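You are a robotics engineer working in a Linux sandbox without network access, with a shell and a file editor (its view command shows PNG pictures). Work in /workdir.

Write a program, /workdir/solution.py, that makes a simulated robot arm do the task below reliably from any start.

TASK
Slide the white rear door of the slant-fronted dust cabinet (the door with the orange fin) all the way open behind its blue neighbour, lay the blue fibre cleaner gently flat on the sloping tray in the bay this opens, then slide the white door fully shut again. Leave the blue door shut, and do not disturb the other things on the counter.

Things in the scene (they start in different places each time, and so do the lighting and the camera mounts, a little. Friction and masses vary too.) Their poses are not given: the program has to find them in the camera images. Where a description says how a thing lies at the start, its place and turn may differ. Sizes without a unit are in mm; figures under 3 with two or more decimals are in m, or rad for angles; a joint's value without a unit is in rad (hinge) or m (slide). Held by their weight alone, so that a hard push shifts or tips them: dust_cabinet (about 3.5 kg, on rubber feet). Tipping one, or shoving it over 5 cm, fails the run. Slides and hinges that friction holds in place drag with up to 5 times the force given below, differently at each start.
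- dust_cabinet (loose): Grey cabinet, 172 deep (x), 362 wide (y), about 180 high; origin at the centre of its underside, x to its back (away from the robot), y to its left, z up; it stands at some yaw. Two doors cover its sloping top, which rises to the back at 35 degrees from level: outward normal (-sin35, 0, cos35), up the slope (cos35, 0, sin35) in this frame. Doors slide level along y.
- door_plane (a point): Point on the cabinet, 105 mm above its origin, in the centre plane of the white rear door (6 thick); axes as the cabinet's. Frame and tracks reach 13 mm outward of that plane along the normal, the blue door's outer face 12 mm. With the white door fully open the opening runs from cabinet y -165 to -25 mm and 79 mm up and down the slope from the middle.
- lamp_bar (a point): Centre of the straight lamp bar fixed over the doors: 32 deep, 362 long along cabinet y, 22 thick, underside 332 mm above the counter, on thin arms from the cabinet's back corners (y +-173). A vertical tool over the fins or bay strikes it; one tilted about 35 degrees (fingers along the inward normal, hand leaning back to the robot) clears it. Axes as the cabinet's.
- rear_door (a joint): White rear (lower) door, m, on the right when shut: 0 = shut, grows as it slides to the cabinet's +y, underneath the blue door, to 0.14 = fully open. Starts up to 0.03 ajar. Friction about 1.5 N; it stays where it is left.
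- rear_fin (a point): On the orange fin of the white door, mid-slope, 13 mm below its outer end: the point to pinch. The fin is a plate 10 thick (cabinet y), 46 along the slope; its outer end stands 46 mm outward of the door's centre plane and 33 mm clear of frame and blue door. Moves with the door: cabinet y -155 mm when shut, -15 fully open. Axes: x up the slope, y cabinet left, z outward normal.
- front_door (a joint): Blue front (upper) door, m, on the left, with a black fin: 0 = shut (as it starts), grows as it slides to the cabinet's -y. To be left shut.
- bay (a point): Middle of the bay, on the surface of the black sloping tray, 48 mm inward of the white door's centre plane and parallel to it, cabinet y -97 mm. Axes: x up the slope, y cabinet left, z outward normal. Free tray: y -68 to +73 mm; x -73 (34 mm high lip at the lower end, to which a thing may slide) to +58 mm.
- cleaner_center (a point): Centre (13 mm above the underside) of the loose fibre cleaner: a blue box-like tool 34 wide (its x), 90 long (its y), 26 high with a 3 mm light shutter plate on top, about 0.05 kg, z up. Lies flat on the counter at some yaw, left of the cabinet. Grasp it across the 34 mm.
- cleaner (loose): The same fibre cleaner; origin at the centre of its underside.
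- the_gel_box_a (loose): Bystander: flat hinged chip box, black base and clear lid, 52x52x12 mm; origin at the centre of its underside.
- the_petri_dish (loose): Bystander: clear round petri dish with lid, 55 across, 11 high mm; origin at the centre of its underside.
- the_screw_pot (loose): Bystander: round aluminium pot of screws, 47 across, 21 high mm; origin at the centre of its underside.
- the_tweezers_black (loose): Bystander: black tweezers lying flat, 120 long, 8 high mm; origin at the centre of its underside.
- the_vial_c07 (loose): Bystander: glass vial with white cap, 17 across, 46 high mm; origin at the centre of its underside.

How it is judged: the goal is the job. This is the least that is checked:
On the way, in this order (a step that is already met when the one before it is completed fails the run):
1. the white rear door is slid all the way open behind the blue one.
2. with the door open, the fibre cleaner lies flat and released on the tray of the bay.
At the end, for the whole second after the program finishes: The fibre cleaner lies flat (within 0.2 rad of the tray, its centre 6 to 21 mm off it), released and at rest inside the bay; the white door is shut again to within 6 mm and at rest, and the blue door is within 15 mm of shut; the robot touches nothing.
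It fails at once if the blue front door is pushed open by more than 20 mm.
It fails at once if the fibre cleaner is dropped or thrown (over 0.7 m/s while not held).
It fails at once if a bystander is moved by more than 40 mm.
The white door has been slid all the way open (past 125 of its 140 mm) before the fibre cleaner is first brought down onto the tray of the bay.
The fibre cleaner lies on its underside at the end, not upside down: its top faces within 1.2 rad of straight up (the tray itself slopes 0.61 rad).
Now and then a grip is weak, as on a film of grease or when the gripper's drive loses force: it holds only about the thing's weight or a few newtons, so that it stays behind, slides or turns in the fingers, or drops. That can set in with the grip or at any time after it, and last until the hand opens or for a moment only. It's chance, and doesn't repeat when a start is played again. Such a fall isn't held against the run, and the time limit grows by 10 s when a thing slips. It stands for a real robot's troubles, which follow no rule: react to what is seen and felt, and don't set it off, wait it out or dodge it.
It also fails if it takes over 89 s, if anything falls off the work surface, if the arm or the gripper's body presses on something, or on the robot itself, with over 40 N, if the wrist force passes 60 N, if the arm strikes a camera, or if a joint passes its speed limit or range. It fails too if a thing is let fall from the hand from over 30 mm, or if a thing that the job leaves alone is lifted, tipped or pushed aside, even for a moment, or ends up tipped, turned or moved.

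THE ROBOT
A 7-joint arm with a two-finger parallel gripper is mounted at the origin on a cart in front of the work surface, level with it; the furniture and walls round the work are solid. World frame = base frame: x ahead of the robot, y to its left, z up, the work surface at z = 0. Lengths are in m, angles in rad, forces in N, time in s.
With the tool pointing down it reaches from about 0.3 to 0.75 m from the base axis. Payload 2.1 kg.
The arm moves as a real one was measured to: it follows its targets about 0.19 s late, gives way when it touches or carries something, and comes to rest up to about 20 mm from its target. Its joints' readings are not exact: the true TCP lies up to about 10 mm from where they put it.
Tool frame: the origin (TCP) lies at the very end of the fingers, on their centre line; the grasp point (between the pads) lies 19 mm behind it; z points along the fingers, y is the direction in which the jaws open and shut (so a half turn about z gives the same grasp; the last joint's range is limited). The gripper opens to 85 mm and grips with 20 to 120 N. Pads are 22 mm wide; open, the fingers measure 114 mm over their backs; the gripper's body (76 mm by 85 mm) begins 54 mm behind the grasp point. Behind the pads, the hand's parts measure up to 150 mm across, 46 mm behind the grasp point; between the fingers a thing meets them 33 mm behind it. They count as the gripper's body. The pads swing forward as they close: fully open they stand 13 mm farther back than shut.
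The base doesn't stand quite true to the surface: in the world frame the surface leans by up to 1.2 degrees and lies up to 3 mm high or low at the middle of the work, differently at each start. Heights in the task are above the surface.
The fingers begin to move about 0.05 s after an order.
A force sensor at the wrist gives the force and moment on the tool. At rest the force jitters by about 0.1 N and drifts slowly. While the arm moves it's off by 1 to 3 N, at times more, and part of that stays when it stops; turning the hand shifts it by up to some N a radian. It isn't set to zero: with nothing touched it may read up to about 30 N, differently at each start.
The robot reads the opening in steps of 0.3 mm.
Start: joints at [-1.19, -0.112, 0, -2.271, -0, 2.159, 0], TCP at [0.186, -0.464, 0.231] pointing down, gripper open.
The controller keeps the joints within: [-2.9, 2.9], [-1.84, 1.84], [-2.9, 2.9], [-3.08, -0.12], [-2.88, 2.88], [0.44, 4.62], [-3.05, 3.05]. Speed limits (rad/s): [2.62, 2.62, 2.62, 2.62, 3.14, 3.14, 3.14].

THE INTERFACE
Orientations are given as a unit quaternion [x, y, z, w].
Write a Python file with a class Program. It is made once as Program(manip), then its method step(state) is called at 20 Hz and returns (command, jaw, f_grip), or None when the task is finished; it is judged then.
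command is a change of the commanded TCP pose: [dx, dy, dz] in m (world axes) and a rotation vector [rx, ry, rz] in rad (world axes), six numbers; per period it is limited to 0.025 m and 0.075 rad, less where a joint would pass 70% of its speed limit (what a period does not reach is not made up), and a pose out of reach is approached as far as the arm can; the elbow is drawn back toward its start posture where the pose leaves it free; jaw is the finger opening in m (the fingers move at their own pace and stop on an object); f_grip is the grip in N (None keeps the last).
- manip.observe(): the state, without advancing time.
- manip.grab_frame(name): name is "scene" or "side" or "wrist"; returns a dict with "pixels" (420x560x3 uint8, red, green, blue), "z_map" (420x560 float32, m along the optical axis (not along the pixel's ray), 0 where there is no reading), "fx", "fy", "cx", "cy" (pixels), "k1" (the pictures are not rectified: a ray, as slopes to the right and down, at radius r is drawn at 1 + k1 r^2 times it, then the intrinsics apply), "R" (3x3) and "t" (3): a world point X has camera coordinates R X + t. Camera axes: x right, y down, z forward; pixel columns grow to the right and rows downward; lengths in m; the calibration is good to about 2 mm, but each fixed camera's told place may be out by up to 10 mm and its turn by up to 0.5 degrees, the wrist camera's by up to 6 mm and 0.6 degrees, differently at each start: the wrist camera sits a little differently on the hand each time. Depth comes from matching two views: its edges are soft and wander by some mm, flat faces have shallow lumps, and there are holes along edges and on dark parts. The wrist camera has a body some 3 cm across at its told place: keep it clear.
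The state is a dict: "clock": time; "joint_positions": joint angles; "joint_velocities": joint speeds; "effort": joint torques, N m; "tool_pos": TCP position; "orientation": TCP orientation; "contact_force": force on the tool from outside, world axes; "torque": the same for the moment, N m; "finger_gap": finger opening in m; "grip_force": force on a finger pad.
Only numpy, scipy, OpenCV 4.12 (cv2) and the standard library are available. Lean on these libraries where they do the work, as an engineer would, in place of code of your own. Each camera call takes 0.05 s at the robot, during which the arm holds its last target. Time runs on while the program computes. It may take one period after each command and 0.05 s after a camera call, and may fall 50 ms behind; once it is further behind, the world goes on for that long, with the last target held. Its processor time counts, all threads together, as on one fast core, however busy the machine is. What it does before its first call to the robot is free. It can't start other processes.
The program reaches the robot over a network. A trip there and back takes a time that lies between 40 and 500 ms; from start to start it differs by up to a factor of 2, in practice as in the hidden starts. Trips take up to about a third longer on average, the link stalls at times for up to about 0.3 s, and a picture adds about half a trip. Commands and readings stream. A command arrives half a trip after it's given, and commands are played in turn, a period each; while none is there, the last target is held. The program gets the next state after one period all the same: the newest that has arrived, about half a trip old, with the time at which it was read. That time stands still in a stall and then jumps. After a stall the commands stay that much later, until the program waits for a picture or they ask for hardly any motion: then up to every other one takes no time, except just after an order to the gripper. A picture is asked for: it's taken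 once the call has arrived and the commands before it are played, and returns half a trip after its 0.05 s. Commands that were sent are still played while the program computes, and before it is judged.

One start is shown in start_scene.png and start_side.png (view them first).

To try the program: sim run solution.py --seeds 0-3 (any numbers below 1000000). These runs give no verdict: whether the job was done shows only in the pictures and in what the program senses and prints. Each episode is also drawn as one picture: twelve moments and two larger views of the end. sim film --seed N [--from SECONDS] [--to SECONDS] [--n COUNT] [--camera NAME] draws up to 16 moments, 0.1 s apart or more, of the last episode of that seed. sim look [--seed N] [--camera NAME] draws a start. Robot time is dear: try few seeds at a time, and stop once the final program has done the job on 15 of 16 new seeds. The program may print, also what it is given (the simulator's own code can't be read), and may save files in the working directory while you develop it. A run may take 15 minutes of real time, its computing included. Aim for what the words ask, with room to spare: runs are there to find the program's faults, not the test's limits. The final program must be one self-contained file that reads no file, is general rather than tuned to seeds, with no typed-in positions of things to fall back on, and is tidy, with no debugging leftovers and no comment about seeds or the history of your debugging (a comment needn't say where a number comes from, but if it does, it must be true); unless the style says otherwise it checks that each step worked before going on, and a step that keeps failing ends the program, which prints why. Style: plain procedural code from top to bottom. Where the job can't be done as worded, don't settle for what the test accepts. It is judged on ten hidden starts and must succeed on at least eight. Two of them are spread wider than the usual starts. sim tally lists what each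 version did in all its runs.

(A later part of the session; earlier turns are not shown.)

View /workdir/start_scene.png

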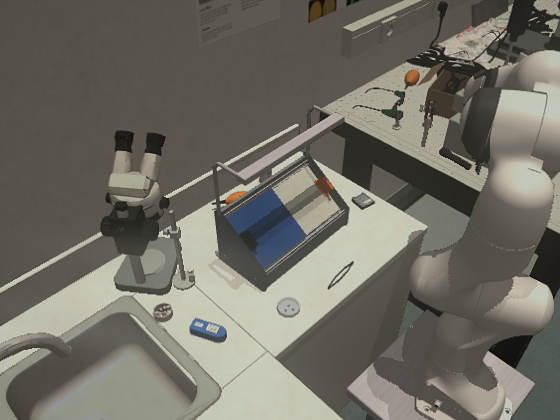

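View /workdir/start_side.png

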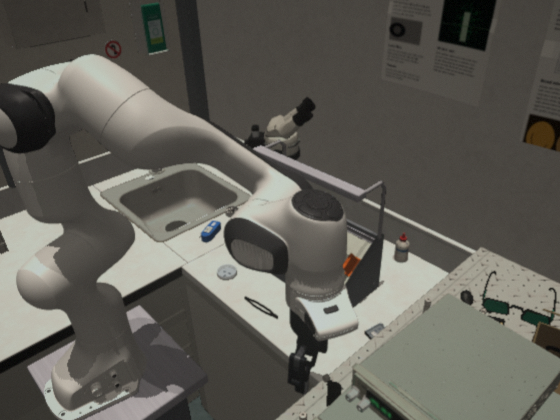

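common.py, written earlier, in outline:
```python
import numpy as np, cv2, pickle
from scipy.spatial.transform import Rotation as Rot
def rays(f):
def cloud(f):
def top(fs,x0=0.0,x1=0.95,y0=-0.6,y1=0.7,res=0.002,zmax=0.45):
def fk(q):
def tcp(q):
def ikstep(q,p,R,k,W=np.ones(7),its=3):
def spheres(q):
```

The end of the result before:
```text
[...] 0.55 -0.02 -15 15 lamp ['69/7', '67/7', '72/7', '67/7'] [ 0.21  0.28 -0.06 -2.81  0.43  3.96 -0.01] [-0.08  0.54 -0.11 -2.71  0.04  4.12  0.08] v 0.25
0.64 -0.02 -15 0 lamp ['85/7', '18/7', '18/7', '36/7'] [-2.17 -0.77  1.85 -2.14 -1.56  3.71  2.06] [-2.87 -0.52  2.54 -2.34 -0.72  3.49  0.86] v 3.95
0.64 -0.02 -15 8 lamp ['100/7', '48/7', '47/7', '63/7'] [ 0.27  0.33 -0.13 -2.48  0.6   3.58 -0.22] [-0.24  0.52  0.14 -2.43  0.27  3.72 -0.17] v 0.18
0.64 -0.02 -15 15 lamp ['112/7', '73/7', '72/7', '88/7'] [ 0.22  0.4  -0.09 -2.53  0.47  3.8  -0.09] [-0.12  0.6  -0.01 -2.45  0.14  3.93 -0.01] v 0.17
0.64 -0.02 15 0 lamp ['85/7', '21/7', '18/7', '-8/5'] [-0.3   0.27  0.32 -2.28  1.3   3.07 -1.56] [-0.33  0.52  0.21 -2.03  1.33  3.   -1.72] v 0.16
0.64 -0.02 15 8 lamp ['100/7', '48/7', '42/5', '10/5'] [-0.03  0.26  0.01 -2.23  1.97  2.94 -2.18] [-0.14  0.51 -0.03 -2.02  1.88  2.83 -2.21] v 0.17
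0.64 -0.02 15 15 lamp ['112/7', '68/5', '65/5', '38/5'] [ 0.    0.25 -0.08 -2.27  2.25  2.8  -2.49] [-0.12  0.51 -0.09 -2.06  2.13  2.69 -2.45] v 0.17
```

```bash
cd /workdir; cat > an4.py <<'E'
from common import *
from scipy.optimize import least_squares
np.set_printoptions(precision=3,suppress=True,linewidth=200)
L=[pickle.load(open(f'data/p1_{i}.pkl','rb'))[0] for i in (8,9)]
def sim(log,W,n):
    q=Q0.copy();out=[];last=0
    for st,p,qq,j in log[:n]:
        R=Rot.from_quat(qq).as_matrix()
        extra=int(round((st['clock']-last)/.05))-1 if st['clock']-last>.25 else 0;last=st['clock']
        q=ikstep(q,p,R,1,W,2);out.append(q)
    return np.array(out)
def res(W,n=520):
    return np.concatenate([(np.array([l[0]['joint_positions'] for l in log[:n]])[9:]-sim(log,W,n)[:-9]).ravel() for log in L])
r=least_squares(res,.02*W17,diff_step=None,x_scale=.01,max_nfev=8,loss='soft_l1',f_scale=.02);print(r.x,np.sqrt(np.mean(r.fun**2)),np.sqrt(np.mean(res(.02*W17)**2)))
for log in L:
  s=sim(log,r.x,999)
  for i in range(60,len(log)-9,45):print(i,s[i],log[i+9][0]['joint_positions']-s[i])
E
time python3 an4.py
```

```text
[-0.    -0.069  0.027  0.238  0.045  0.084  0.01 ] 0.01975242309695349 0.023823382232934766
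60 [-0.363 -0.393 -0.081 -2.702  0.56   2.78  -0.844] [ 0.008 -0.007 -0.008 -0.001 -0.017 -0.019  0.019]
105 [-0.118 -0.315 -0.248 -2.682  0.665  2.894 -1.01 ] [-0.005 -0.013 -0.    -0.017  0.007 -0.015 -0.003]
150 [ 0.006 -0.143 -0.301 -2.595  0.972  2.964 -1.254] [-0.005 -0.012 -0.004 -0.014 -0.018 -0.02   0.014]
195 [-0.04  -0.142 -0.25  -2.596  0.986  2.962 -1.26 ] [-0.006 -0.011 -0.003 -0.014 -0.017 -0.018  0.014]
240 [-0.085 -0.145 -0.217 -2.591  0.973  2.948 -1.254] [-0.001 -0.005 -0.003 -0.014  0.005 -0.004 -0.005]
285 [-0.093 -0.137 -0.207 -2.588  1.001  2.95  -1.278] [-0.005 -0.011 -0.002 -0.014 -0.019 -0.006  0.017]
330 [-0.113 -0.136 -0.186 -2.587  1.006  2.947 -1.282] [ 0.006 -0.009 -0.011 -0.015 -0.019 -0.004  0.018]
375 [-0.179 -0.012 -0.229 -2.462  1.101  2.869 -1.452] [-0.013 -0.015  0.011 -0.025 -0.019  0.009  0.019]
420 [-0.187 -0.073 -0.054 -2.555  1.159  2.978 -1.378] [-0.032  0.029  0.026  0.019 -0.002 -0.022 -0.019]
465 [-0.113 -0.211  0.013 -2.693  0.971  3.05  -1.072] [ 0.008  0.039 -0.019  0.027 -0.021 -0.001 -0.002]
510 [-0.395 -0.521  1.08  -2.782  0.508  2.996  0.226] [ 0.032 -0.025 -0.009 -0.021  0.003 -0.024 -0.   ]
555 [-1.529 -0.553  1.96  -2.121  0.664  2.233  0.042] [ 0.027  0.176  0.03  -0.123 -0.196  0.175  0.142]
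600 [-1.421 -1.036  1.774 -2.082  1.168  1.983 -0.22 ] [-0.076  0.455  0.222 -0.144 -0.416  0.4    0.224]
60 [-0.312 -0.216 -0.035 -2.551  0.725  2.749 -1.063] [-0.005 -0.027 -0.    -0.028 -0.021 -0.02   0.035]
105 [-0.165 -0.113 -0.109 -2.488  0.905  2.801 -1.3  ] [-0.02  -0.024  0.01  -0.024 -0.013 -0.025  0.012]
150 [-0.177  0.035 -0.046 -2.408  1.087  2.857 -1.442] [-0.005 -0.01  -0.006 -0.014 -0.019 -0.025  0.012]
195 [-0.204  0.033 -0.014 -2.41   1.086  2.861 -1.438] [-0.007 -0.008 -0.003 -0.012 -0.015 -0.023  0.008]
240 [-0.228  0.029 -0.001 -2.408  1.068  2.852 -1.428] [-0.004 -0.004 -0.003 -0.013  0.003 -0.014 -0.002]
285 [-0.236  0.036  0.008 -2.406  1.083  2.855 -1.443] [-0.002 -0.01  -0.006 -0.011 -0.012 -0.018  0.012]
330 [-0.243  0.036  0.016 -2.406  1.082  2.856 -1.442] [ 0.    -0.008 -0.008 -0.011 -0.012 -0.018  0.012]
375 [-0.316  0.157 -0.005 -2.278  1.08   2.798 -1.513] [-0.009 -0.02   0.012 -0.032 -0.009  0.013  0.016]
420 [-0.32   0.083  0.144 -2.391  1.155  2.906 -1.483] [-0.009  0.033 -0.008  0.028 -0.006 -0.029 -0.022]
465 [-0.165 -0.056  0.119 -2.528  1.131  2.966 -1.343] [-0.01   0.087  0.008  0.059  0.082  0.004 -0.099]
510 [-0.422 -0.301  1.02  -2.701  0.404  3.105  0.029] [ 0.146 -0.02  -0.171 -0.049  0.021 -0.019 -0.076]
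555 [-1.631 -0.671  2.011 -1.966  0.736  2.148  0.022] [-0.015  0.168  0.083 -0.115 -0.17   0.168  0.093]
600 [-1.507 -1.147  1.767 -1.931  1.225  1.887 -0.199] [-0.09   0.442  0.27  -0.13  -0.401  0.384  0.163]

real	1m16.138s
user	1m16.743s
sys	0m0.476s
```

```bash
cd /workdir; cat > an5.py <<'E'
import os;os.environ['OMP_NUM_THREADS']='1';os.environ['OPENBLAS_NUM_THREADS']='1'
from common import *
import sys
from multiprocessing import Pool
np.set_printoptions(precision=2,suppress=True,linewidth=220)
Rz=lambda a:Rot.from_euler('z',a).as_matrix()
def tool(h,t): return Rz(h)@Rot.from_euler('y',-t,degrees=True).as_matrix()@np.diag([1.,-1,-1])
az=lambda p:np.arctan2(p[1],p[0])
class A:
    def __init__(s,k): s.q=Q0.copy();s.k=k;s.log={}
    def go(s,tag,p,R,hold=0,v=.2,w=.7):
        p0,R0,_=tcp(s.q);a0,a1=az(p0),az(p);l0,l1=Rz(-a0)@p0,Rz(-a1)@p;L0=Rz(-a0)@R0;dr=Rot.from_matrix(Rz(-a1)@R@L0.T).as_rotvec()
        T=max(np.linalg.norm(p-p0)/v,np.linalg.norm(dr)/w,.5);u=np.linspace(0,1,int(T*10)+1)[1:];u=u*u*(3-2*u)
        o=s.log.setdefault(tag,[s.q])
        for x in np.r_[u,np.ones(int(hold*10))]:
            Z=Rz(a0+x*(a1-a0));s.q=ikstep(s.q,Z@(l0+x*(l1-l0)),Z@Rot.from_rotvec(x*dr).as_matrix()@L0,s.k*2,W17,2);o.append(s.q)
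def run(a):
    seed,pit,fp=a;g=np.random.default_rng(seed)
    cab=np.array([g.uniform(.55,.65),g.uniform(-.12,-.02),0]);yaw=np.radians(g.uniform(-17,17));c=np.array([g.uniform(.4,.58),g.uniform(.22,.32),.009]);h=np.radians(g.uniform(-100,80))
    Y=Rz(yaw);B=Y@np.array([[C,0,-S],[0,1,0],[S,0,C]]);O=cab+[0,0,.105];m=A(g.uniform(.012,.03));F=lambda *x:O+B@np.array(x)
    p,R,_=tcp(Q0);m.go('in',p+[0,0,.06],R)
    look=F(-.01,-.07,.09);Rf=tool(yaw,35+fp)
    gate=look+[0,0,.02]
    m.go('in',gate,tool(az(gate),35+fp));m.go('in',look,Rf,1)
    m.go('door',F(-.005,-.155,.07),Rf,.5);m.go('door',F(-.005,-.155,.024),Rf,1.5);m.go('door',F(-.005,-.015,.024),Rf,1.5,.06);m.go('door',F(-.005,-.015,.07),Rf);m.go('door',look,Rf,1)
    m.go('out',look,tool(az(look),35+fp))
    lane=cab+Y@[-.16,-.07,.12];m.go('out',lane,tool(az(lane),0))
    l2=cab+Y@[-.16,.2,.12];m.go('out',l2,tool(az(l2),0))
    Rg=tool(h,pit);m.go('pick',c-Rg[:,2]*.09,Rg,1.5);m.go('pick',c,Rg,2);m.go('pick',c+[0,0,.06],Rg,1)
    l2=cab+Y@[-.16,.2,.07];m.go('carry',l2,tool(az(l2),pit))
    lane=cab+Y@[-.16,-.1,.07];m.go('carry',lane,tool(az(lane),pit))
    gate=F(-.045,-.1,.065);m.go('carry',gate,tool(az(gate),35+pit));Rp=tool(yaw,35+pit)
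    m.go('carry',F(-.02,-.1,.05),Rp,1);m.go('bay',F(-.02,-.1,-.039),Rp,2,.05);m.go('bay',F(-.02,-.1,.06),Rp);m.go('bay',look,Rf,1)
    m.go('door',F(-.005,-.015,.07),Rf,.5) if 0 else 0
    out={}
    for t,qs in m.log.items():
        qs=np.array(qs);d=9
        for q in qs[::2]:
            s=spheres(q);d=min(d,(boxd((s[:,:3]-cab)@Y,np.array([-.03,0,.343]),np.array([.016,.181,.011]))-s[:,3]).min())
        out[t]=(d*1e3,(np.abs(np.diff(qs,axis=0))*10/VM).max(),np.minimum(qs-LO,HI-qs).min(),np.abs(qs[:,2]).max(),np.abs(qs[:,4]).max())
    return out,(cab[:2],np.degrees(yaw).round(),c[:2],np.degrees(h).round(),m.log['pick'][-1],m.log['carry'][-1])
if __name__=='__main__':
  for pit in map(float,sys.argv[1:]):
    r=Pool(4).map(run,[(s,pit,15) for s in range(60)])
    print('pitch',pit)
    for t in r[0][0]:
        a=np.array([x[0][t] for x in r]);print(' ',t,'lamp',np.percentile(a[:,0],[0,5,20]),'v',np.percentile(a[:,1],[80,95,100]),'lim',np.percentile(a[:,2],[0,5,20]),'q3',np.percentile(a[:,3],[80,95,100]),'q5',np.percentile(a[:,4],[80,95,100]))
    for x in r:
        if x[0]['bay'][0]<15 or max(v[1] for v in x[0].values())>.9: print('    ',round(x[0]['bay'][0]),*x[1])
E
time python3 an5.py 0 6 12
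```

```text
pitch 0.0
  in lamp [56.09 59.25 65.44] v [1.48 1.81 2.03] lim [0.07 0.13 0.18] q3 [0.48 0.56 0.58] q5 [1.19 1.37 1.61]
  door lamp [67.41 67.5  67.63] v [0.42 0.45 0.48] lim [0.08 0.14 0.21] q3 [0.39 0.47 0.54] q5 [1.46 1.59 1.86]
  out lamp [7.89 8.7  9.99] v [1.03 1.15 1.49] lim [0.07 0.14 0.19] q3 [0.41 0.47 0.51] q5 [1.14 1.4  1.66]
  pick lamp [-2.06  7.63 18.74] v [0.36 0.4  0.42] lim [0.29 0.34 0.47] q3 [0.36 0.43 0.47] q5 [0.14 0.2  0.22]
  carry lamp [ 2.29 32.   37.98] v [1.35 1.81 2.8 ] lim [0.15 0.21 0.27] q3 [1.04 1.2  1.32] q5 [0.86 1.69 1.88]
  bay lamp [30.38 33.05 33.06] v [0.87 1.42 2.06] lim [0.08 0.14 0.21] q3 [1.3  1.38 1.41] q5 [0.74 1.68 1.8 ]
     33 [ 0.61 -0.09] -16.0 [0.4 0.3] 64.0 [ 0.53  0.19  0.11 -2.39 -0.04  2.57 -0.45] [-0.45  0.11  0.06 -2.63 -0.28  3.36  0.17]
     33 [ 0.58 -0.09] 11.0 [0.42 0.28] 31.0 [ 0.5   0.18  0.09 -2.39 -0.03  2.57  0.07] [-1.76  0.53  1.2  -2.49 -0.6   3.1  -0.3 ]
     33 [ 0.56 -0.1 ] 10.0 [0.5  0.23] -22.0 [ 0.42  0.3   0.01 -2.21 -0.01  2.51  0.81] [-1.88  0.6   1.25 -2.5  -0.89  3.06 -0.11]
     33 [ 0.64 -0.07] 16.0 [0.41 0.28] -32.0 [ 0.55  0.18  0.04 -2.4  -0.01  2.58  1.17] [-1.36  0.53  1.   -2.29 -0.08  3.04 -0.73]
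     33 [ 0.63 -0.04] 1.0 [0.45 0.23] -31.0 [ 0.38  0.19  0.08 -2.38 -0.03  2.57  1.02] [-1.17  0.28  0.8  -2.51 -0.43  3.28 -0.01]
     33 [ 0.6  -0.09] -4.0 [0.47 0.32] 14.0 [ 0.55  0.33  0.05 -2.16 -0.02  2.49  0.37] [-1.35  0.24  0.85 -2.56 -0.59  3.3   0.13]
     33 [ 0.61 -0.03] 9.0 [0.44 0.25] 57.0 [ 0.32  0.2   0.19 -2.38 -0.07  2.57 -0.43] [-1.45  0.41  1.04 -2.48 -0.58  3.19 -0.12]
     33 [ 0.64 -0.09] 4.0 [0.54 0.29] 65.0 [ 0.46  0.44  0.04 -1.98 -0.03  2.42 -0.62] [-1.34  0.4   0.94 -2.42 -0.15  3.19 -0.44]
     33 [ 0.65 -0.1 ] 11.0 [0.43 0.27] -76.0 [ 0.53  0.19  0.03 -2.38 -0.01  2.57  1.89] [-1.37  0.51  0.97 -2.3  -0.1   3.07 -0.66]
     30 [ 0.56 -0.07] 3.0 [0.41 0.23] 67.0 [ 0.48  0.1   0.04 -2.51 -0.01  2.61 -0.64] [-0.65  0.23 -0.01 -2.33 -1.8   3.54  1.2 ]
     33 [ 0.64 -0.03] 11.0 [0.45 0.23] 70.0 [ 0.39  0.18  0.08 -2.39 -0.03  2.57 -0.74] [-1.32  0.43  0.98 -2.41 -0.22  3.17 -0.43]
     33 [ 0.63 -0.08] 7.0 [0.55 0.28] -1.0 [ 0.45  0.47  0.03 -1.94 -0.02  2.4   0.51] [-1.4   0.44  0.99 -2.4  -0.24  3.15 -0.44]
     33 [ 0.62 -0.04] -5.0 [0.41 0.28] -74.0 [ 0.57  0.16  0.03 -2.42 -0.01  2.58  1.89] [-0.89  0.17  0.53 -2.58 -0.47  3.34  0.18]
     33 [ 0.61 -0.08] -14.0 [0.46 0.28] -96.0 [ 0.54  0.27  0.01 -2.25 -0.    2.53  2.23] [-0.43  0.1   0.04 -2.65 -0.37  3.37  0.24]
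     33 [ 0.63 -0.1 ] 2.0 [0.47 0.24] -31.0 [ 0.4   0.23  0.08 -2.31 -0.03  2.55  1.03] [-1.37  0.4   0.93 -2.42 -0.27  3.19 -0.33]
     33 [ 0.59 -0.03] -8.0 [0.41 0.25] 29.0 [ 0.48  0.13  0.07 -2.46 -0.02  2.6   0.05] [-0.5   0.07  0.13 -2.69 -0.54  3.39  0.32]
     33 [ 0.63 -0.06] 7.0 [0.42 0.28] 77.0 [ 0.44  0.19  0.15 -2.39 -0.05  2.57 -0.7 ] [-1.38  0.41  1.   -2.44 -0.27  3.19 -0.37]
     33 [ 0.59 -0.1 ] -14.0 [0.52 0.27] 78.0 [ 0.43  0.37  0.05 -2.1  -0.03  2.47 -0.86] [-0.64  0.09  0.13 -2.66 -0.63  3.39  0.39]
     33 [ 0.62 -0.06] -13.0 [0.42 0.29] 54.0 [ 0.42  0.2   0.18 -2.37 -0.06  2.57 -0.29] [-0.36  0.11  0.04 -2.64 -0.22  3.36  0.14]
     33 [ 0.58 -0.08] 3.0 [0.49 0.28] 3.0 [ 0.5   0.32  0.02 -2.17 -0.01  2.5   0.47] [-1.66  0.39  1.08 -2.52 -0.95  3.21  0.22]
     33 [ 0.57 -0.12] -10.0 [0.47 0.22] -65.0 [ 0.42  0.21  0.02 -2.35 -0.01  2.56  1.58] [-0.94  0.15  0.25 -2.5  -1.4   3.41  0.93]
     33 [ 0.6 -0.1] -15.0 [0.53 0.3 ] -1.0 [ 0.47  0.43  0.04 -2.   -0.03  2.43  0.56] [-0.5   0.1   0.03 -2.65 -0.53  3.38  0.34]
     33 [ 0.62 -0.09] -13.0 [0.46 0.31] 42.0 [ 0.42  0.31  0.18 -2.2  -0.09  2.51 -0.07] [-0.78  0.15  0.41 -2.61 -0.17  3.35  0.02]
     33 [ 0.64 -0.03] 9.0 [0.41 0.23] -41.0 [ 0.44  0.09  0.06 -2.52 -0.01  2.61  1.22] [-1.31  0.41  0.96 -2.43 -0.31  3.19 -0.31]
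     33 [ 0.56 -0.07] 1.0 [0.45 0.23] -96.0 [ 0.45  0.19  0.03 -2.38 -0.01  2.57  2.17] [-0.78  0.18  0.12 -2.43 -1.68  3.49  1.09]
     33 [ 0.57 -0.08] -14.0 [0.51 0.3 ] 56.0 [ 0.42  0.38  0.11 -2.08 -0.07  2.46 -0.4 ] [-0.7   0.04  0.27 -2.75 -0.39  3.41  0.22]
     33 [ 0.64 -0.11] 6.0 [0.49 0.29] -93.0 [ 0.5   0.32  0.04 -2.17 -0.02  2.5   2.17] [-1.41  0.47  0.96 -2.35 -0.24  3.12 -0.47]
     33 [ 0.57 -0.06] -4.0 [0.46 0.29] 75.0 [ 0.53  0.27  0.03 -2.25 -0.02  2.53 -0.74] [-0.96  0.13  0.36 -2.56 -1.28  3.41  0.8 ]
     33 [ 0.59 -0.06] 14.0 [0.45 0.28] -35.0 [ 0.49  0.24  0.07 -2.31 -0.03  2.55  1.2 ] [-1.64  0.53  1.16 -2.45 -0.51  3.1  -0.38]
     33 [ 0.55 -0.03] -9.0 [0.52 0.27] 42.0 [ 0.44  0.37  0.04 -2.1  -0.02  2.47 -0.24] [-0.51 -0.01  0.09 -2.81 -0.56  3.44  0.32]
     33 [ 0.58 -0.07] 15.0 [0.57 0.23] -100.0 [ 0.36  0.45  0.02 -1.97 -0.01  2.42  2.13] [-1.72  0.59  1.2  -2.44 -0.64  3.05 -0.33]
     33 [ 0.57 -0.08] 13.0 [0.47 0.29] -8.0 [ 0.52  0.3   0.03 -2.21 -0.02  2.51  0.7 ] [-1.8   0.57  1.24 -2.49 -0.69  3.07 -0.29]
     33 [ 0.6 -0.1] 7.0 [0.51 0.31] -93.0 [ 0.53  0.41  0.02 -2.02 -0.01  2.44  2.18] [-1.64  0.48  1.11 -2.46 -0.53  3.14 -0.27]
     33 [ 0.6  -0.07] -12.0 [0.46 0.28] 42.0 [ 0.38  0.26  0.17 -2.28 -0.08  2.53 -0.14] [-0.38  0.09 -0.03 -2.66 -0.49  3.38  0.32]
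     33 [ 0.62 -0.05] 15.0 [0.41 0.29] 66.0 [ 0.49  0.18  0.12 -2.39 -0.04  2.57 -0.51] [-1.45  0.5   1.07 -2.39 -0.23  3.1  -0.57]
     33 [ 0.65 -0.04] -13.0 [0.55 0.3 ] -37.0 [ 0.5   0.48  0.01 -1.92 -0.    2.4   1.16] [-0.27  0.16  0.07 -2.57  0.12  3.34 -0.1 ]
     33 [ 0.63 -0.08] 12.0 [0.53 0.23] 76.0 [ 0.37  0.35  0.04 -2.14 -0.02  2.48 -0.89] [-1.45  0.49  1.05 -2.37 -0.17  3.1  -0.6 ]
     33 [ 0.62 -0.12] -16.0 [0.55 0.28] -60.0 [ 0.46  0.45  0.01 -1.96 -0.01  2.41  1.51] [-0.69  0.14  0.27 -2.61 -0.23  3.35  0.1 ]
     33 [ 0.56 -0.09] -3.0 [0.57 0.24] 54.0 [ 0.35  0.46  0.04 -1.95 -0.03  2.41 -0.54] [-0.85  0.19  0.17 -2.41 -1.68  3.46  1.13]
     33 [ 0.61 -0.07] 9.0 [0.55 0.27] 40.0 [ 0.41  0.43  0.05 -1.99 -0.03  2.43 -0.22] [-1.54  0.45  1.09 -2.47 -0.43  3.16 -0.32]
     33 [ 0.64 -0.11] -8.0 [0.51 0.31] -85.0 [ 0.54  0.41  0.01 -2.03 -0.01  2.44  2.03] [-1.1   0.28  0.67 -2.47 -0.27  3.27 -0.09]
     33 [ 0.62 -0.04] -1.0 [0.42 0.32] -42.0 [ 0.55  0.24  0.1  -2.31 -0.04  2.55  1.41] [-1.16  0.25  0.77 -2.53 -0.47  3.29  0.05]
     33 [ 0.59 -0.06] 0.0 [0.53 0.29] 55.0 [ 0.47  0.4   0.03 -2.04 -0.02  2.45 -0.46] [-0.6   0.24  0.01 -2.3  -1.8   3.48  1.29]
     33 [ 0.59 -0.06] -4.0 [0.51 0.29] -98.0 [ 0.51  0.38 -0.   -2.09  0.    2.46  2.21] [-0.86  0.18  0.28 -2.44 -1.53  3.39  1.06]
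     33 [ 0.63 -0.04] 2.0 [0.58 0.24] 16.0 [ 0.31  0.47  0.1  -1.93 -0.06  2.4   0.16] [-1.2   0.29  0.83 -2.5  -0.44  3.27 -0.03]
     33 [ 0.64 -0.09] -8.0 [0.44 0.3 ] -61.0 [ 0.57  0.25  0.03 -2.29 -0.01  2.54  1.67] [-0.94  0.24  0.57 -2.5  -0.21  3.3  -0.07]
     33 [ 0.61 -0.06] 1.0 [0.4  0.28] 74.0 [ 0.48  0.15  0.11 -2.45 -0.03  2.59 -0.67] [-1.38  0.3   0.95 -2.54 -0.41  3.27 -0.11]
     33 [ 0.55 -0.05] -6.0 [0.57 0.23] 20.0 [ 0.37  0.44  0.02 -1.98 -0.01  2.42  0.05] [-0.66  0.05  0.1  -2.7  -1.01  3.44  0.6 ]
     33 [ 0.63 -0.03] -10.0 [0.44 0.27] 36.0 [ 0.48  0.22  0.07 -2.34 -0.03  2.56 -0.06] [-0.52  0.15  0.29 -2.6  -0.01  3.35 -0.07]
     33 [ 0.62 -0.12] 16.0 [0.53 0.27] -58.0 [ 0.45  0.4   0.03 -2.04 -0.02  2.45  1.5 ] [-1.52  0.58  1.06 -2.27 -0.14  2.98 -0.79]
     33 [ 0.62 -0.07] 12.0 [0.46 0.26] -72.0 [ 0.42  0.24  0.09 -2.3  -0.04  2.54  1.79] [-1.51  0.5   1.07 -2.4  -0.37  3.11 -0.43]
     33 [ 0.61 -0.04] -13.0 [0.47 0.24] -71.0 [ 0.36  0.24  0.11 -2.31 -0.05  2.55  1.75] [-0.2   0.08 -0.03 -2.69 -0.01  3.38  0.01]
pitch 6.0
  in lamp [56.09 59.25 65.44] v [1.48 1.81 2.03] lim [0.07 0.13 0.18] q3 [0.48 0.56 0.58] q5 [1.19 1.37 1.61]
  door lamp [67.41 67.5  67.63] v [0.42 0.45 0.48] lim [0.08 0.14 0.21] q3 [0.39 0.47 0.54] q5 [1.46 1.59 1.86]
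  out lamp [7.89 8.7  9.99] v [1.03 1.15 1.49] lim [0.07 0.14 0.19] q3 [0.41 0.47 0.51] q5 [1.14 1.4  1.66]
  pick lamp [ 2.24 10.11 21.68] v [0.41 0.43 0.44] lim [0.29 0.34 0.47] q3 [0.36 0.44 0.46] q5 [0.24 0.33 0.38]
  carry lamp [21.67 38.16 52.57] v [1.17 1.65 1.86] lim [0.1  0.16 0.21] q3 [0.92 1.1  1.22] q5 [0.99 1.32 1.94]
  bay lamp [52.33 53.31 53.31] v [0.58 0.72 1.83] lim [0.08 0.14 0.21] q3 [1.18 1.27 1.33] q5 [0.82 1.2  1.81]
     53 [ 0.61 -0.09] -16.0 [0.4 0.3] 64.0 [ 0.47  0.15  0.15 -2.48  0.07  2.72 -0.56] [-0.28  0.16 -0.09 -2.69 -0.19  3.57  0.11]
     53 [ 0.58 -0.09] 11.0 [0.42 0.28] 31.0 [ 0.5   0.14  0.09 -2.49 -0.04  2.74  0.08] [-1.77  0.63  1.11 -2.45 -1.11  3.2   0.06]
     52 [ 0.56 -0.1 ] 10.0 [0.5  0.23] -22.0 [ 0.47  0.27 -0.02 -2.28 -0.14  2.62  0.95] [-0.92  0.35  0.16 -2.29 -1.67  3.66  0.84]
     53 [ 0.64 -0.07] 16.0 [0.41 0.28] -32.0 [ 0.62  0.16  0.   -2.43 -0.2   2.63  1.35] [-1.49  0.67  1.05 -2.31 -0.5   3.14 -0.47]
     53 [ 0.63 -0.04] 1.0 [0.45 0.23] -31.0 [ 0.44  0.17  0.05 -2.43 -0.2   2.65  1.2 ] [-0.89  0.28  0.46 -2.53 -0.62  3.48  0.16]
     53 [ 0.6  -0.09] -4.0 [0.47 0.32] 14.0 [ 0.58  0.29  0.03 -2.26 -0.09  2.65  0.44] [-0.81  0.22  0.25 -2.58 -0.75  3.54  0.29]
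     53 [ 0.61 -0.03] 9.0 [0.44 0.25] 57.0 [ 0.29  0.16  0.21 -2.46  0.04  2.71 -0.54] [-1.31  0.41  0.8  -2.46 -0.97  3.38  0.21]
     53 [ 0.58 -0.02] -6.0 [0.54 0.31] -30.0 [ 0.56  0.44 -0.02 -2.   -0.14  2.48  1.16] [-0.47  0.11  0.13 -2.77 -0.32  3.6   0.11]
     53 [ 0.64 -0.09] 4.0 [0.54 0.29] 65.0 [ 0.39  0.41  0.09 -2.07  0.05  2.56 -0.7 ] [-1.36  0.46  0.87 -2.44 -0.52  3.34 -0.17]
     53 [ 0.65 -0.1 ] 11.0 [0.43 0.27] -76.0 [ 0.61  0.21 -0.01 -2.34 -0.16  2.51  2.05] [-1.49  0.64  1.01 -2.32 -0.53  3.18 -0.38]
     53 [ 0.56 -0.07] 3.0 [0.41 0.23] 67.0 [ 0.47  0.07  0.04 -2.58  0.15  2.73 -0.8 ] [-0.6   0.23 -0.09 -2.53 -1.22  3.65  0.58]
     53 [ 0.58 -0.03] -11.0 [0.43 0.25] -59.0 [ 0.57  0.18 -0.   -2.39 -0.19  2.56  1.75] [-0.46  0.07  0.2  -2.83 -0.08  3.62  0.01]
     53 [ 0.64 -0.03] 11.0 [0.45 0.23] 70.0 [ 0.33  0.15  0.12 -2.46  0.13  2.69 -0.89] [-1.34  0.49  0.91 -2.42 -0.63  3.31 -0.13]
     53 [ 0.63 -0.08] 7.0 [0.55 0.28] -1.0 [ 0.48  0.42  0.   -2.04 -0.09  2.55  0.58] [-1.43  0.51  0.92 -2.41 -0.66  3.3  -0.13]
     53 [ 0.62 -0.04] -5.0 [0.41 0.28] -74.0 [ 0.64  0.18 -0.01 -2.39 -0.17  2.52  2.05] [-0.51  0.19  0.13 -2.63 -0.44  3.55  0.17]
     53 [ 0.61 -0.08] -14.0 [0.46 0.28] -96.0 [ 0.61  0.31 -0.03 -2.18 -0.11  2.42  2.34] [-0.32  0.15 -0.04 -2.71 -0.2   3.58  0.1 ]
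     53 [ 0.63 -0.1 ] 2.0 [0.47 0.24] -31.0 [ 0.46  0.21  0.04 -2.36 -0.2   2.62  1.2 ] [-1.35  0.44  0.81 -2.42 -0.67  3.35 -0.02]
     53 [ 0.59 -0.03] -8.0 [0.41 0.25] 29.0 [ 0.47  0.1   0.08 -2.56 -0.03  2.76  0.06] [-0.37  0.12  0.05 -2.75 -0.28  3.59  0.1 ]
     53 [ 0.63 -0.06] 7.0 [0.42 0.28] 77.0 [ 0.38  0.16  0.19 -2.46  0.1   2.69 -0.85] [-1.37  0.46  0.89 -2.45 -0.64  3.34 -0.09]
     53 [ 0.59 -0.1 ] -14.0 [0.52 0.27] 78.0 [ 0.35  0.34  0.11 -2.17  0.09  2.57 -0.98] [-0.44  0.13 -0.03 -2.74 -0.35  3.59  0.15]
     53 [ 0.62 -0.06] -13.0 [0.42 0.29] 54.0 [ 0.37  0.16  0.21 -2.47  0.01  2.72 -0.37] [-0.21  0.16 -0.09 -2.69 -0.16  3.56  0.09]
     53 [ 0.58 -0.08] 3.0 [0.49 0.28] 3.0 [ 0.53  0.28 -0.01 -2.27 -0.09  2.64  0.56] [-0.89  0.26  0.22 -2.48 -1.2   3.57  0.55]
     53 [ 0.6 -0.1] -15.0 [0.53 0.3 ] -1.0 [ 0.52  0.39  0.02 -2.1  -0.11  2.57  0.64] [-0.34  0.14 -0.08 -2.71 -0.29  3.58  0.14]
     53 [ 0.62 -0.09] -13.0 [0.46 0.31] 42.0 [ 0.39  0.27  0.2  -2.31 -0.08  2.67 -0.09] [-0.46  0.18  0.07 -2.65 -0.27  3.55  0.11]
     53 [ 0.64 -0.03] 9.0 [0.41 0.23] -41.0 [ 0.5   0.08  0.03 -2.55 -0.22  2.65  1.43] [-1.28  0.45  0.84 -2.44 -0.7   3.35 -0.02]
     53 [ 0.56 -0.07] 1.0 [0.45 0.23] -96.0 [ 0.51  0.22  0.   -2.32 -0.14  2.47  2.3 ] [-0.84  0.18  0.18 -2.64 -1.02  3.61  0.4 ]
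     53 [ 0.57 -0.08] -14.0 [0.51 0.3 ] 56.0 [ 0.37  0.34  0.15 -2.18 -0.    2.61 -0.47] [-0.68  0.09  0.29 -2.81 -0.17  3.61  0.02]
     53 [ 0.64 -0.11] 6.0 [0.49 0.29] -93.0 [ 0.56  0.36  0.   -2.1  -0.13  2.4   2.28] [-1.47  0.56  0.93 -2.35 -0.69  3.25 -0.14]
     53 [ 0.57 -0.06] -4.0 [0.46 0.29] 75.0 [ 0.46  0.24  0.08 -2.33  0.11  2.64 -0.86] [-0.76  0.13  0.2  -2.73 -0.69  3.6   0.24]
     53 [ 0.59 -0.06] 14.0 [0.45 0.28] -35.0 [ 0.56  0.22  0.03 -2.34 -0.2   2.59  1.37] [-1.66  0.61  1.1  -2.45 -0.84  3.21 -0.16]
     53 [ 0.55 -0.03] -9.0 [0.52 0.27] 42.0 [ 0.41  0.33  0.06 -2.21  0.01  2.63 -0.28] [-0.63  0.04  0.26 -2.88 -0.28  3.64  0.08]
     53 [ 0.58 -0.07] 15.0 [0.57 0.23] -100.0 [ 0.43  0.48 -0.02 -1.9  -0.11  2.32  2.23] [-1.75  0.68  1.14 -2.44 -0.95  3.15 -0.14]
     53 [ 0.57 -0.08] 13.0 [0.47 0.29] -8.0 [ 0.56  0.27  0.   -2.29 -0.14  2.63  0.82] [-1.02  0.4   0.31 -2.21 -1.81  3.62  0.95]
     53 [ 0.6 -0.1] 7.0 [0.51 0.31] -93.0 [ 0.6   0.45 -0.03 -1.95 -0.1   2.34  2.27] [-1.61  0.53  1.   -2.45 -0.9   3.28 -0.  ]
     53 [ 0.6  -0.07] -12.0 [0.46 0.28] 42.0 [ 0.34  0.22  0.19 -2.38 -0.05  2.7  -0.17] [-0.27  0.13 -0.09 -2.73 -0.25  3.59  0.12]
     53 [ 0.62 -0.05] 15.0 [0.41 0.29] 66.0 [ 0.45  0.15  0.15 -2.48  0.08  2.71 -0.63] [-1.52  0.61  1.05 -2.4  -0.66  3.21 -0.28]
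     53 [ 0.65 -0.04] -13.0 [0.55 0.3 ] -37.0 [ 0.58  0.46 -0.05 -1.96 -0.12  2.46  1.27] [-0.28  0.2   0.07 -2.62  0.04  3.53 -0.04]
     53 [ 0.63 -0.08] 12.0 [0.53 0.23] 76.0 [ 0.29  0.32  0.09 -2.2   0.1   2.58 -1.02] [-1.53  0.6   1.03 -2.39 -0.59  3.22 -0.32]
     53 [ 0.62 -0.12] -16.0 [0.55 0.28] -60.0 [ 0.55  0.45 -0.05 -1.96 -0.13  2.42  1.64] [-0.47  0.18  0.04 -2.66 -0.22  3.55  0.09]
     53 [ 0.56 -0.09] -3.0 [0.57 0.24] 54.0 [ 0.3   0.42  0.08 -2.05  0.05  2.55 -0.62] [-0.7   0.18  0.02 -2.63 -0.98  3.62  0.42]
     53 [ 0.61 -0.07] 9.0 [0.55 0.27] 40.0 [ 0.38  0.39  0.08 -2.1  -0.    2.59 -0.25] [-1.52  0.5   0.97 -2.46 -0.81  3.31 -0.04]
     53 [ 0.64 -0.11] -8.0 [0.51 0.31] -85.0 [ 0.61  0.44 -0.04 -1.97 -0.11  2.36  2.14] [-0.92  0.29  0.42 -2.5  -0.48  3.47  0.09]
     53 [ 0.62 -0.04] -1.0 [0.42 0.32] -42.0 [ 0.62  0.23  0.05 -2.33 -0.21  2.56  1.59] [-0.83  0.25  0.39 -2.56 -0.6   3.51  0.18]
     53 [ 0.59 -0.06] 0.0 [0.53 0.29] 55.0 [ 0.42  0.36  0.06 -2.14  0.05  2.6  -0.53] [-0.64  0.22  0.05 -2.56 -0.99  3.59  0.46]
     53 [ 0.63 -0.04] 2.0 [0.58 0.24] 16.0 [ 0.31  0.42  0.1  -2.05 -0.1   2.57  0.18] [-0.93  0.29  0.49 -2.52 -0.66  3.48  0.17]
     53 [ 0.64 -0.09] -8.0 [0.44 0.3 ] -61.0 [ 0.65  0.26 -0.03 -2.27 -0.17  2.51  1.83] [-0.77  0.26  0.35 -2.54 -0.34  3.49  0.05]
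     53 [ 0.61 -0.06] 1.0 [0.4  0.28] 74.0 [ 0.44  0.12  0.14 -2.52  0.12  2.71 -0.83] [-1.09  0.29  0.57 -2.54 -0.73  3.48  0.18]
     53 [ 0.55 -0.05] -6.0 [0.57 0.23] 20.0 [ 0.36  0.39  0.02 -2.1  -0.02  2.59  0.05] [-0.75  0.08  0.25 -2.82 -0.53  3.63  0.16]
     53 [ 0.57 -0.07] -14.0 [0.5  0.23] -18.0 [ 0.43  0.27  0.01 -2.29 -0.15  2.63  0.88] [-0.55  0.08  0.2  -2.83 -0.11  3.62  0.02]
     53 [ 0.63 -0.03] -10.0 [0.44 0.27] 36.0 [ 0.46  0.18  0.08 -2.44 -0.01  2.72 -0.07] [-0.35  0.19  0.1  -2.64 -0.12  3.54  0.03]
     53 [ 0.62 -0.12] 16.0 [0.53 0.27] -58.0 [ 0.53  0.4  -0.02 -2.05 -0.15  2.45  1.63] [-1.65  0.75  1.12 -2.29 -0.53  3.06 -0.56]
     53 [ 0.62 -0.07] 12.0 [0.46 0.26] -72.0 [ 0.5   0.26  0.04 -2.27 -0.19  2.5   1.95] [-1.55  0.59  1.03 -2.4  -0.76  3.23 -0.17]
     53 [ 0.58 -0.03] -9.0 [0.44 0.3 ] -75.0 [ 0.63  0.27  0.01 -2.24 -0.16  2.47  2.07] [-0.49  0.1   0.17 -2.79 -0.23  3.61  0.06]
     53 [ 0.61 -0.04] -13.0 [0.47 0.24] -71.0 [ 0.43  0.25  0.07 -2.29 -0.2   2.51  1.91] [-0.2   0.13 -0.02 -2.74 -0.    3.58  0.01]
pitch 12.0
  in lamp [56.09 59.25 65.44] v [1.48 1.81 2.03] lim [0.07 0.13 0.18] q3 [0.48 0.56 0.58] q5 [1.19 1.37 1.61]
  door lamp [67.41 67.5  67.63] v [0.42 0.45 0.48] lim [0.08 0.14 0.21] q3 [0.39 0.47 0.54] q5 [1.46 1.59 1.86]
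  out lamp [7.89 8.7  9.99] v [1.03 1.15 1.49] lim [0.07 0.14 0.19] q3 [0.41 0.47 0.51] q5 [1.14 1.4  1.66]
  pick lamp [ 2.14 11.46 23.78] v [0.48 0.51 0.53] lim [0.29 0.34 0.47] q3 [0.35 0.45 0.47] q5 [0.45 0.6  0.67]
  carry lamp [20.39 44.68 61.51] v [2.04 2.84 3.18] lim [0.06 0.1  0.15] q3 [0.77 0.98 1.13] q5 [1.   1.2  1.46]
  bay lamp [74.46 74.46 74.46] v [0.47 0.55 0.68] lim [0.08 0.14 0.21] q3 [1.04 1.27 1.31] q5 [0.88 1.03 1.45]
     74 [ 0.61 -0.09] -16.0 [0.4 0.3] 64.0 [ 0.4   0.13  0.23 -2.55  0.25  2.85 -0.73] [-0.45  0.23  0.09 -2.72 -0.08  3.77 -0.01]
     74 [ 0.6  -0.02] -12.0 [0.57 0.25] -24.0 [ 0.54  0.41 -0.09 -2.08 -0.25  2.61  1.08] [-0.36  0.19  0.16 -2.79  0.05  3.8  -0.05]
     75 [ 0.58 -0.09] 11.0 [0.42 0.28] 31.0 [ 0.49  0.12  0.1  -2.58 -0.08  2.91  0.12] [-1.45  0.5   0.72 -2.41 -1.31  3.53  0.32]
     75 [ 0.56 -0.1 ] 10.0 [0.5  0.23] -22.0 [ 0.52  0.25 -0.07 -2.33 -0.33  2.7   1.14] [-1.42  0.45  0.64 -2.44 -1.34  3.59  0.35]
     75 [ 0.64 -0.07] 16.0 [0.41 0.28] -32.0 [ 0.68  0.16 -0.04 -2.45 -0.41  2.65  1.56] [-1.52  0.76  1.02 -2.31 -0.76  3.25 -0.32]
     74 [ 0.63 -0.04] 1.0 [0.45 0.23] -31.0 [ 0.49  0.16  0.01 -2.47 -0.43  2.69  1.42] [-0.73  0.32  0.29 -2.57 -0.53  3.68  0.08]
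     74 [ 0.6  -0.09] -4.0 [0.47 0.32] 14.0 [ 0.62  0.26 -0.02 -2.35 -0.21  2.8   0.55] [-0.84  0.28  0.31 -2.64 -0.52  3.72  0.06]
     75 [ 0.61 -0.03] 9.0 [0.44 0.25] 57.0 [ 0.26  0.14  0.25 -2.54  0.23  2.85 -0.72] [-1.05  0.39  0.52 -2.49 -0.88  3.62  0.14]
     74 [ 0.58 -0.02] -6.0 [0.54 0.31] -30.0 [ 0.64  0.42 -0.08 -2.04 -0.28  2.55  1.31] [-0.62  0.19  0.3  -2.81 -0.19  3.8  -0.04]
     75 [ 0.64 -0.09] 4.0 [0.54 0.29] 65.0 [ 0.31  0.38  0.16 -2.15  0.16  2.68 -0.82] [-1.25  0.47  0.7  -2.45 -0.66  3.53 -0.06]
     75 [ 0.65 -0.1 ] 11.0 [0.43 0.27] -76.0 [ 0.68  0.23 -0.05 -2.3  -0.28  2.43  2.18] [-1.51  0.71  0.95 -2.32 -0.8   3.31 -0.21]
     75 [ 0.56 -0.07] 3.0 [0.41 0.23] 67.0 [ 0.51  0.06  0.02 -2.64  0.42  2.83 -1.04] [-0.66  0.27 -0.02 -2.62 -0.95  3.8   0.28]
     74 [ 0.58 -0.03] -11.0 [0.43 0.25] -59.0 [ 0.64  0.19 -0.04 -2.37 -0.35  2.53  1.91] [-0.5   0.16  0.25 -2.86 -0.04  3.84 -0.05]
     75 [ 0.64 -0.03] 11.0 [0.45 0.23] 70.0 [ 0.28  0.14  0.17 -2.52  0.36  2.78 -1.11] [-1.2   0.49  0.71 -2.42 -0.8   3.51  0.01]
     75 [ 0.63 -0.08] 7.0 [0.55 0.28] -1.0 [ 0.54  0.39 -0.05 -2.13 -0.2   2.7   0.69] [-1.28  0.5   0.7  -2.4  -0.88  3.5   0.06]
     74 [ 0.62 -0.04] -5.0 [0.41 0.28] -74.0 [ 0.71  0.21 -0.05 -2.34 -0.29  2.45  2.19] [-0.53  0.25  0.17 -2.67 -0.3   3.74  0.03]
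     74 [ 0.61 -0.08] -14.0 [0.46 0.28] -96.0 [ 0.67  0.35 -0.07 -2.11 -0.18  2.31  2.42] [-0.31  0.22 -0.05 -2.74 -0.15  3.78  0.05]
     75 [ 0.63 -0.1 ] 2.0 [0.47 0.24] -31.0 [ 0.52  0.2  -0.   -2.4  -0.41  2.67  1.41] [-1.15  0.44  0.56 -2.43 -0.78  3.57  0.08]
     74 [ 0.59 -0.05] -7.0 [0.41 0.32] 2.0 [ 0.67  0.17 -0.01 -2.47 -0.36  2.79  0.97] [-0.65  0.21  0.27 -2.77 -0.25  3.79 -0.02]
     74 [ 0.59 -0.03] -8.0 [0.41 0.25] 29.0 [ 0.46  0.07  0.08 -2.65 -0.06  2.93  0.09] [-0.62  0.2   0.33 -2.79 -0.13  3.8  -0.06]
     74 [ 0.58 -0.07] -13.0 [0.49 0.26] -87.0 [ 0.57  0.37 -0.02 -2.08 -0.25  2.33  2.25] [-0.63  0.18  0.24 -2.82 -0.14  3.81 -0.03]
     75 [ 0.63 -0.06] 7.0 [0.42 0.28] 77.0 [ 0.33  0.14  0.25 -2.52  0.32  2.79 -1.07] [-1.21  0.46  0.68 -2.46 -0.76  3.55  0.01]
     74 [ 0.59 -0.1 ] -14.0 [0.52 0.27] 78.0 [ 0.26  0.32  0.18 -2.23  0.24  2.66 -1.14] [-0.66  0.2   0.22 -2.78 -0.19  3.79 -0.02]
     74 [ 0.62 -0.06] -13.0 [0.42 0.29] 54.0 [ 0.31  0.14  0.27 -2.55  0.14  2.88 -0.49] [-0.35  0.23  0.06 -2.72 -0.06  3.77 -0.  ]
     75 [ 0.58 -0.08] 3.0 [0.49 0.28] 3.0 [ 0.59  0.26 -0.07 -2.35 -0.23  2.78  0.69] [-1.    0.31  0.36 -2.59 -0.85  3.7   0.16]
     74 [ 0.57 -0.12] -10.0 [0.47 0.22] -65.0 [ 0.58  0.23 -0.07 -2.32 -0.33  2.51  1.92] [-0.96  0.22  0.34 -2.75 -0.48  3.77  0.02]
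     74 [ 0.6 -0.1] -15.0 [0.53 0.3 ] -1.0 [ 0.57  0.36 -0.04 -2.18 -0.24  2.71  0.77] [-0.36  0.21 -0.06 -2.75 -0.2   3.79  0.07]
     74 [ 0.62 -0.09] -13.0 [0.46 0.31] 42.0 [ 0.36  0.24  0.22 -2.4  -0.06  2.84 -0.11] [-0.58  0.25  0.21 -2.69 -0.14  3.75 -0.03]
     75 [ 0.64 -0.03] 9.0 [0.41 0.23] -41.0 [ 0.55  0.08  0.01 -2.56 -0.45  2.66  1.66] [-1.08  0.44  0.59 -2.45 -0.8   3.57  0.08]
     75 [ 0.56 -0.07] 1.0 [0.45 0.23] -96.0 [ 0.57  0.26 -0.03 -2.25 -0.23  2.37  2.4 ] [-1.26  0.27  0.63 -2.74 -0.65  3.72 -0.02]
     74 [ 0.57 -0.08] -14.0 [0.51 0.3 ] 56.0 [ 0.3   0.32  0.21 -2.27  0.09  2.76 -0.57] [-0.93  0.2   0.57 -2.84 -0.03  3.82 -0.14]
     75 [ 0.64 -0.11] 6.0 [0.49 0.29] -93.0 [ 0.62  0.4  -0.03 -2.03 -0.21  2.29  2.36] [-1.38  0.57  0.77 -2.34 -0.9   3.44  0.03]
     74 [ 0.57 -0.06] -4.0 [0.46 0.29] 75.0 [ 0.38  0.22  0.15 -2.39  0.29  2.74 -1.05] [-1.03  0.22  0.52 -2.79 -0.43  3.77 -0.05]
     75 [ 0.59 -0.06] 14.0 [0.45 0.28] -35.0 [ 0.62  0.22 -0.01 -2.36 -0.4   2.62  1.57] [-1.6   0.63  0.97 -2.46 -0.95  3.38 -0.1 ]
     74 [ 0.55 -0.03] -9.0 [0.52 0.27] 42.0 [ 0.36  0.3   0.11 -2.3   0.07  2.8  -0.34] [-0.65  0.14  0.3  -2.91 -0.18  3.86 -0.03]
     75 [ 0.58 -0.07] 15.0 [0.57 0.23] -100.0 [ 0.49  0.52 -0.06 -1.83 -0.18  2.22  2.3 ] [-1.71  0.69  1.05 -2.46 -0.97  3.32 -0.16]
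     75 [ 0.57 -0.08] 13.0 [0.47 0.29] -8.0 [ 0.61  0.25 -0.04 -2.35 -0.33  2.74  1.  ] [-1.61  0.59  0.88 -2.39 -1.45  3.43  0.35]
     75 [ 0.6 -0.1] 7.0 [0.51 0.31] -93.0 [ 0.66  0.49 -0.06 -1.87 -0.17  2.23  2.34] [-1.44  0.5   0.77 -2.46 -0.99  3.51  0.08]
     74 [ 0.6  -0.07] -12.0 [0.46 0.28] 42.0 [ 0.3   0.19  0.23 -2.48  0.01  2.87 -0.22] [-0.41  0.21  0.07 -2.76 -0.14  3.79  0.02]
     75 [ 0.62 -0.05] 15.0 [0.41 0.29] 66.0 [ 0.39  0.13  0.21 -2.55  0.28  2.84 -0.82] [-1.48  0.66  0.92 -2.36 -1.02  3.36 -0.01]
     74 [ 0.65 -0.04] -13.0 [0.55 0.3 ] -37.0 [ 0.67  0.45 -0.11 -2.   -0.25  2.51  1.41] [-0.29  0.26  0.08 -2.65  0.03  3.73 -0.04]
     75 [ 0.63 -0.08] 12.0 [0.53 0.23] 76.0 [ 0.21  0.3   0.16 -2.25  0.27  2.66 -1.19] [-1.5   0.65  0.92 -2.37 -0.92  3.37 -0.08]
     74 [ 0.62 -0.12] -16.0 [0.55 0.28] -60.0 [ 0.63  0.46 -0.11 -1.96 -0.24  2.4   1.76] [-0.51  0.24  0.1  -2.69 -0.14  3.75  0.01]
     74 [ 0.56 -0.09] -3.0 [0.57 0.24] 54.0 [ 0.25  0.39  0.12 -2.13  0.16  2.69 -0.73] [-1.02  0.24  0.37 -2.72 -0.66  3.75  0.07]
     75 [ 0.61 -0.07] 9.0 [0.55 0.27] 40.0 [ 0.33  0.36  0.12 -2.21  0.04  2.76 -0.3 ] [-1.28  0.46  0.66 -2.45 -0.99  3.55  0.15]
     74 [ 0.64 -0.11] -8.0 [0.51 0.31] -85.0 [ 0.68  0.47 -0.08 -1.91 -0.19  2.27  2.22] [-0.77  0.33  0.27 -2.54 -0.43  3.67  0.05]
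     74 [ 0.62 -0.04] -1.0 [0.42 0.32] -42.0 [ 0.69  0.23  0.02 -2.33 -0.39  2.55  1.77] [-0.73  0.3   0.29 -2.61 -0.48  3.7   0.05]
     74 [ 0.59 -0.06] 0.0 [0.53 0.29] 55.0 [ 0.36  0.33  0.12 -2.23  0.16  2.74 -0.64] [-0.78  0.27  0.22 -2.65 -0.69  3.74  0.14]
     74 [ 0.63 -0.04] 2.0 [0.58 0.24] 16.0 [ 0.31  0.39  0.09 -2.15 -0.14  2.74  0.23] [-0.77  0.32  0.32 -2.56 -0.57  3.68  0.08]
     74 [ 0.64 -0.09] -8.0 [0.44 0.3 ] -61.0 [ 0.74  0.27 -0.07 -2.25 -0.3   2.47  1.97] [-0.67  0.31  0.24 -2.57 -0.31  3.69  0.01]
     74 [ 0.61 -0.06] 1.0 [0.4  0.28] 74.0 [ 0.4   0.1   0.18 -2.57  0.37  2.81 -1.06] [-1.    0.33  0.48 -2.6  -0.58  3.67  0.01]
     74 [ 0.55 -0.05] -6.0 [0.57 0.23] 20.0 [ 0.37  0.36  0.02 -2.2  -0.04  2.77  0.07] [-0.8   0.17  0.32 -2.86 -0.38  3.83 -0.  ]
     74 [ 0.57 -0.07] -14.0 [0.5  0.23] -18.0 [ 0.5   0.25 -0.05 -2.35 -0.33  2.73  1.06] [-0.59  0.16  0.25 -2.86 -0.06  3.83 -0.04]
     74 [ 0.63 -0.03] -10.0 [0.44 0.27] 36.0 [ 0.44  0.15  0.1  -2.53  0.01  2.89 -0.09] [-0.42  0.25  0.18 -2.68 -0.05  3.74 -0.05]
     75 [ 0.62 -0.12] 16.0 [0.53 0.27] -58.0 [ 0.61  0.41 -0.07 -2.05 -0.28  2.44  1.77] [-1.7   0.87  1.11 -2.3  -0.73  3.14 -0.48]
     75 [ 0.62 -0.07] 12.0 [0.46 0.26] -72.0 [ 0.57  0.28  0.01 -2.24 -0.32  2.43  2.08] [-1.49  0.61  0.9  -2.41 -0.89  3.4  -0.08]
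     74 [ 0.58 -0.03] -9.0 [0.44 0.3 ] -75.0 [ 0.7   0.3  -0.02 -2.19 -0.27  2.39  2.19] [-0.62  0.18  0.32 -2.83 -0.12  3.81 -0.05]
     74 [ 0.61 -0.04] -13.0 [0.47 0.24] -71.0 [ 0.51  0.26  0.03 -2.26 -0.34  2.45  2.05] [-0.23  0.2   0.01 -2.77  0.01  3.79 -0.  ]

real	0m25.708s
user	1m31.789s
sys	0m0.182s
```

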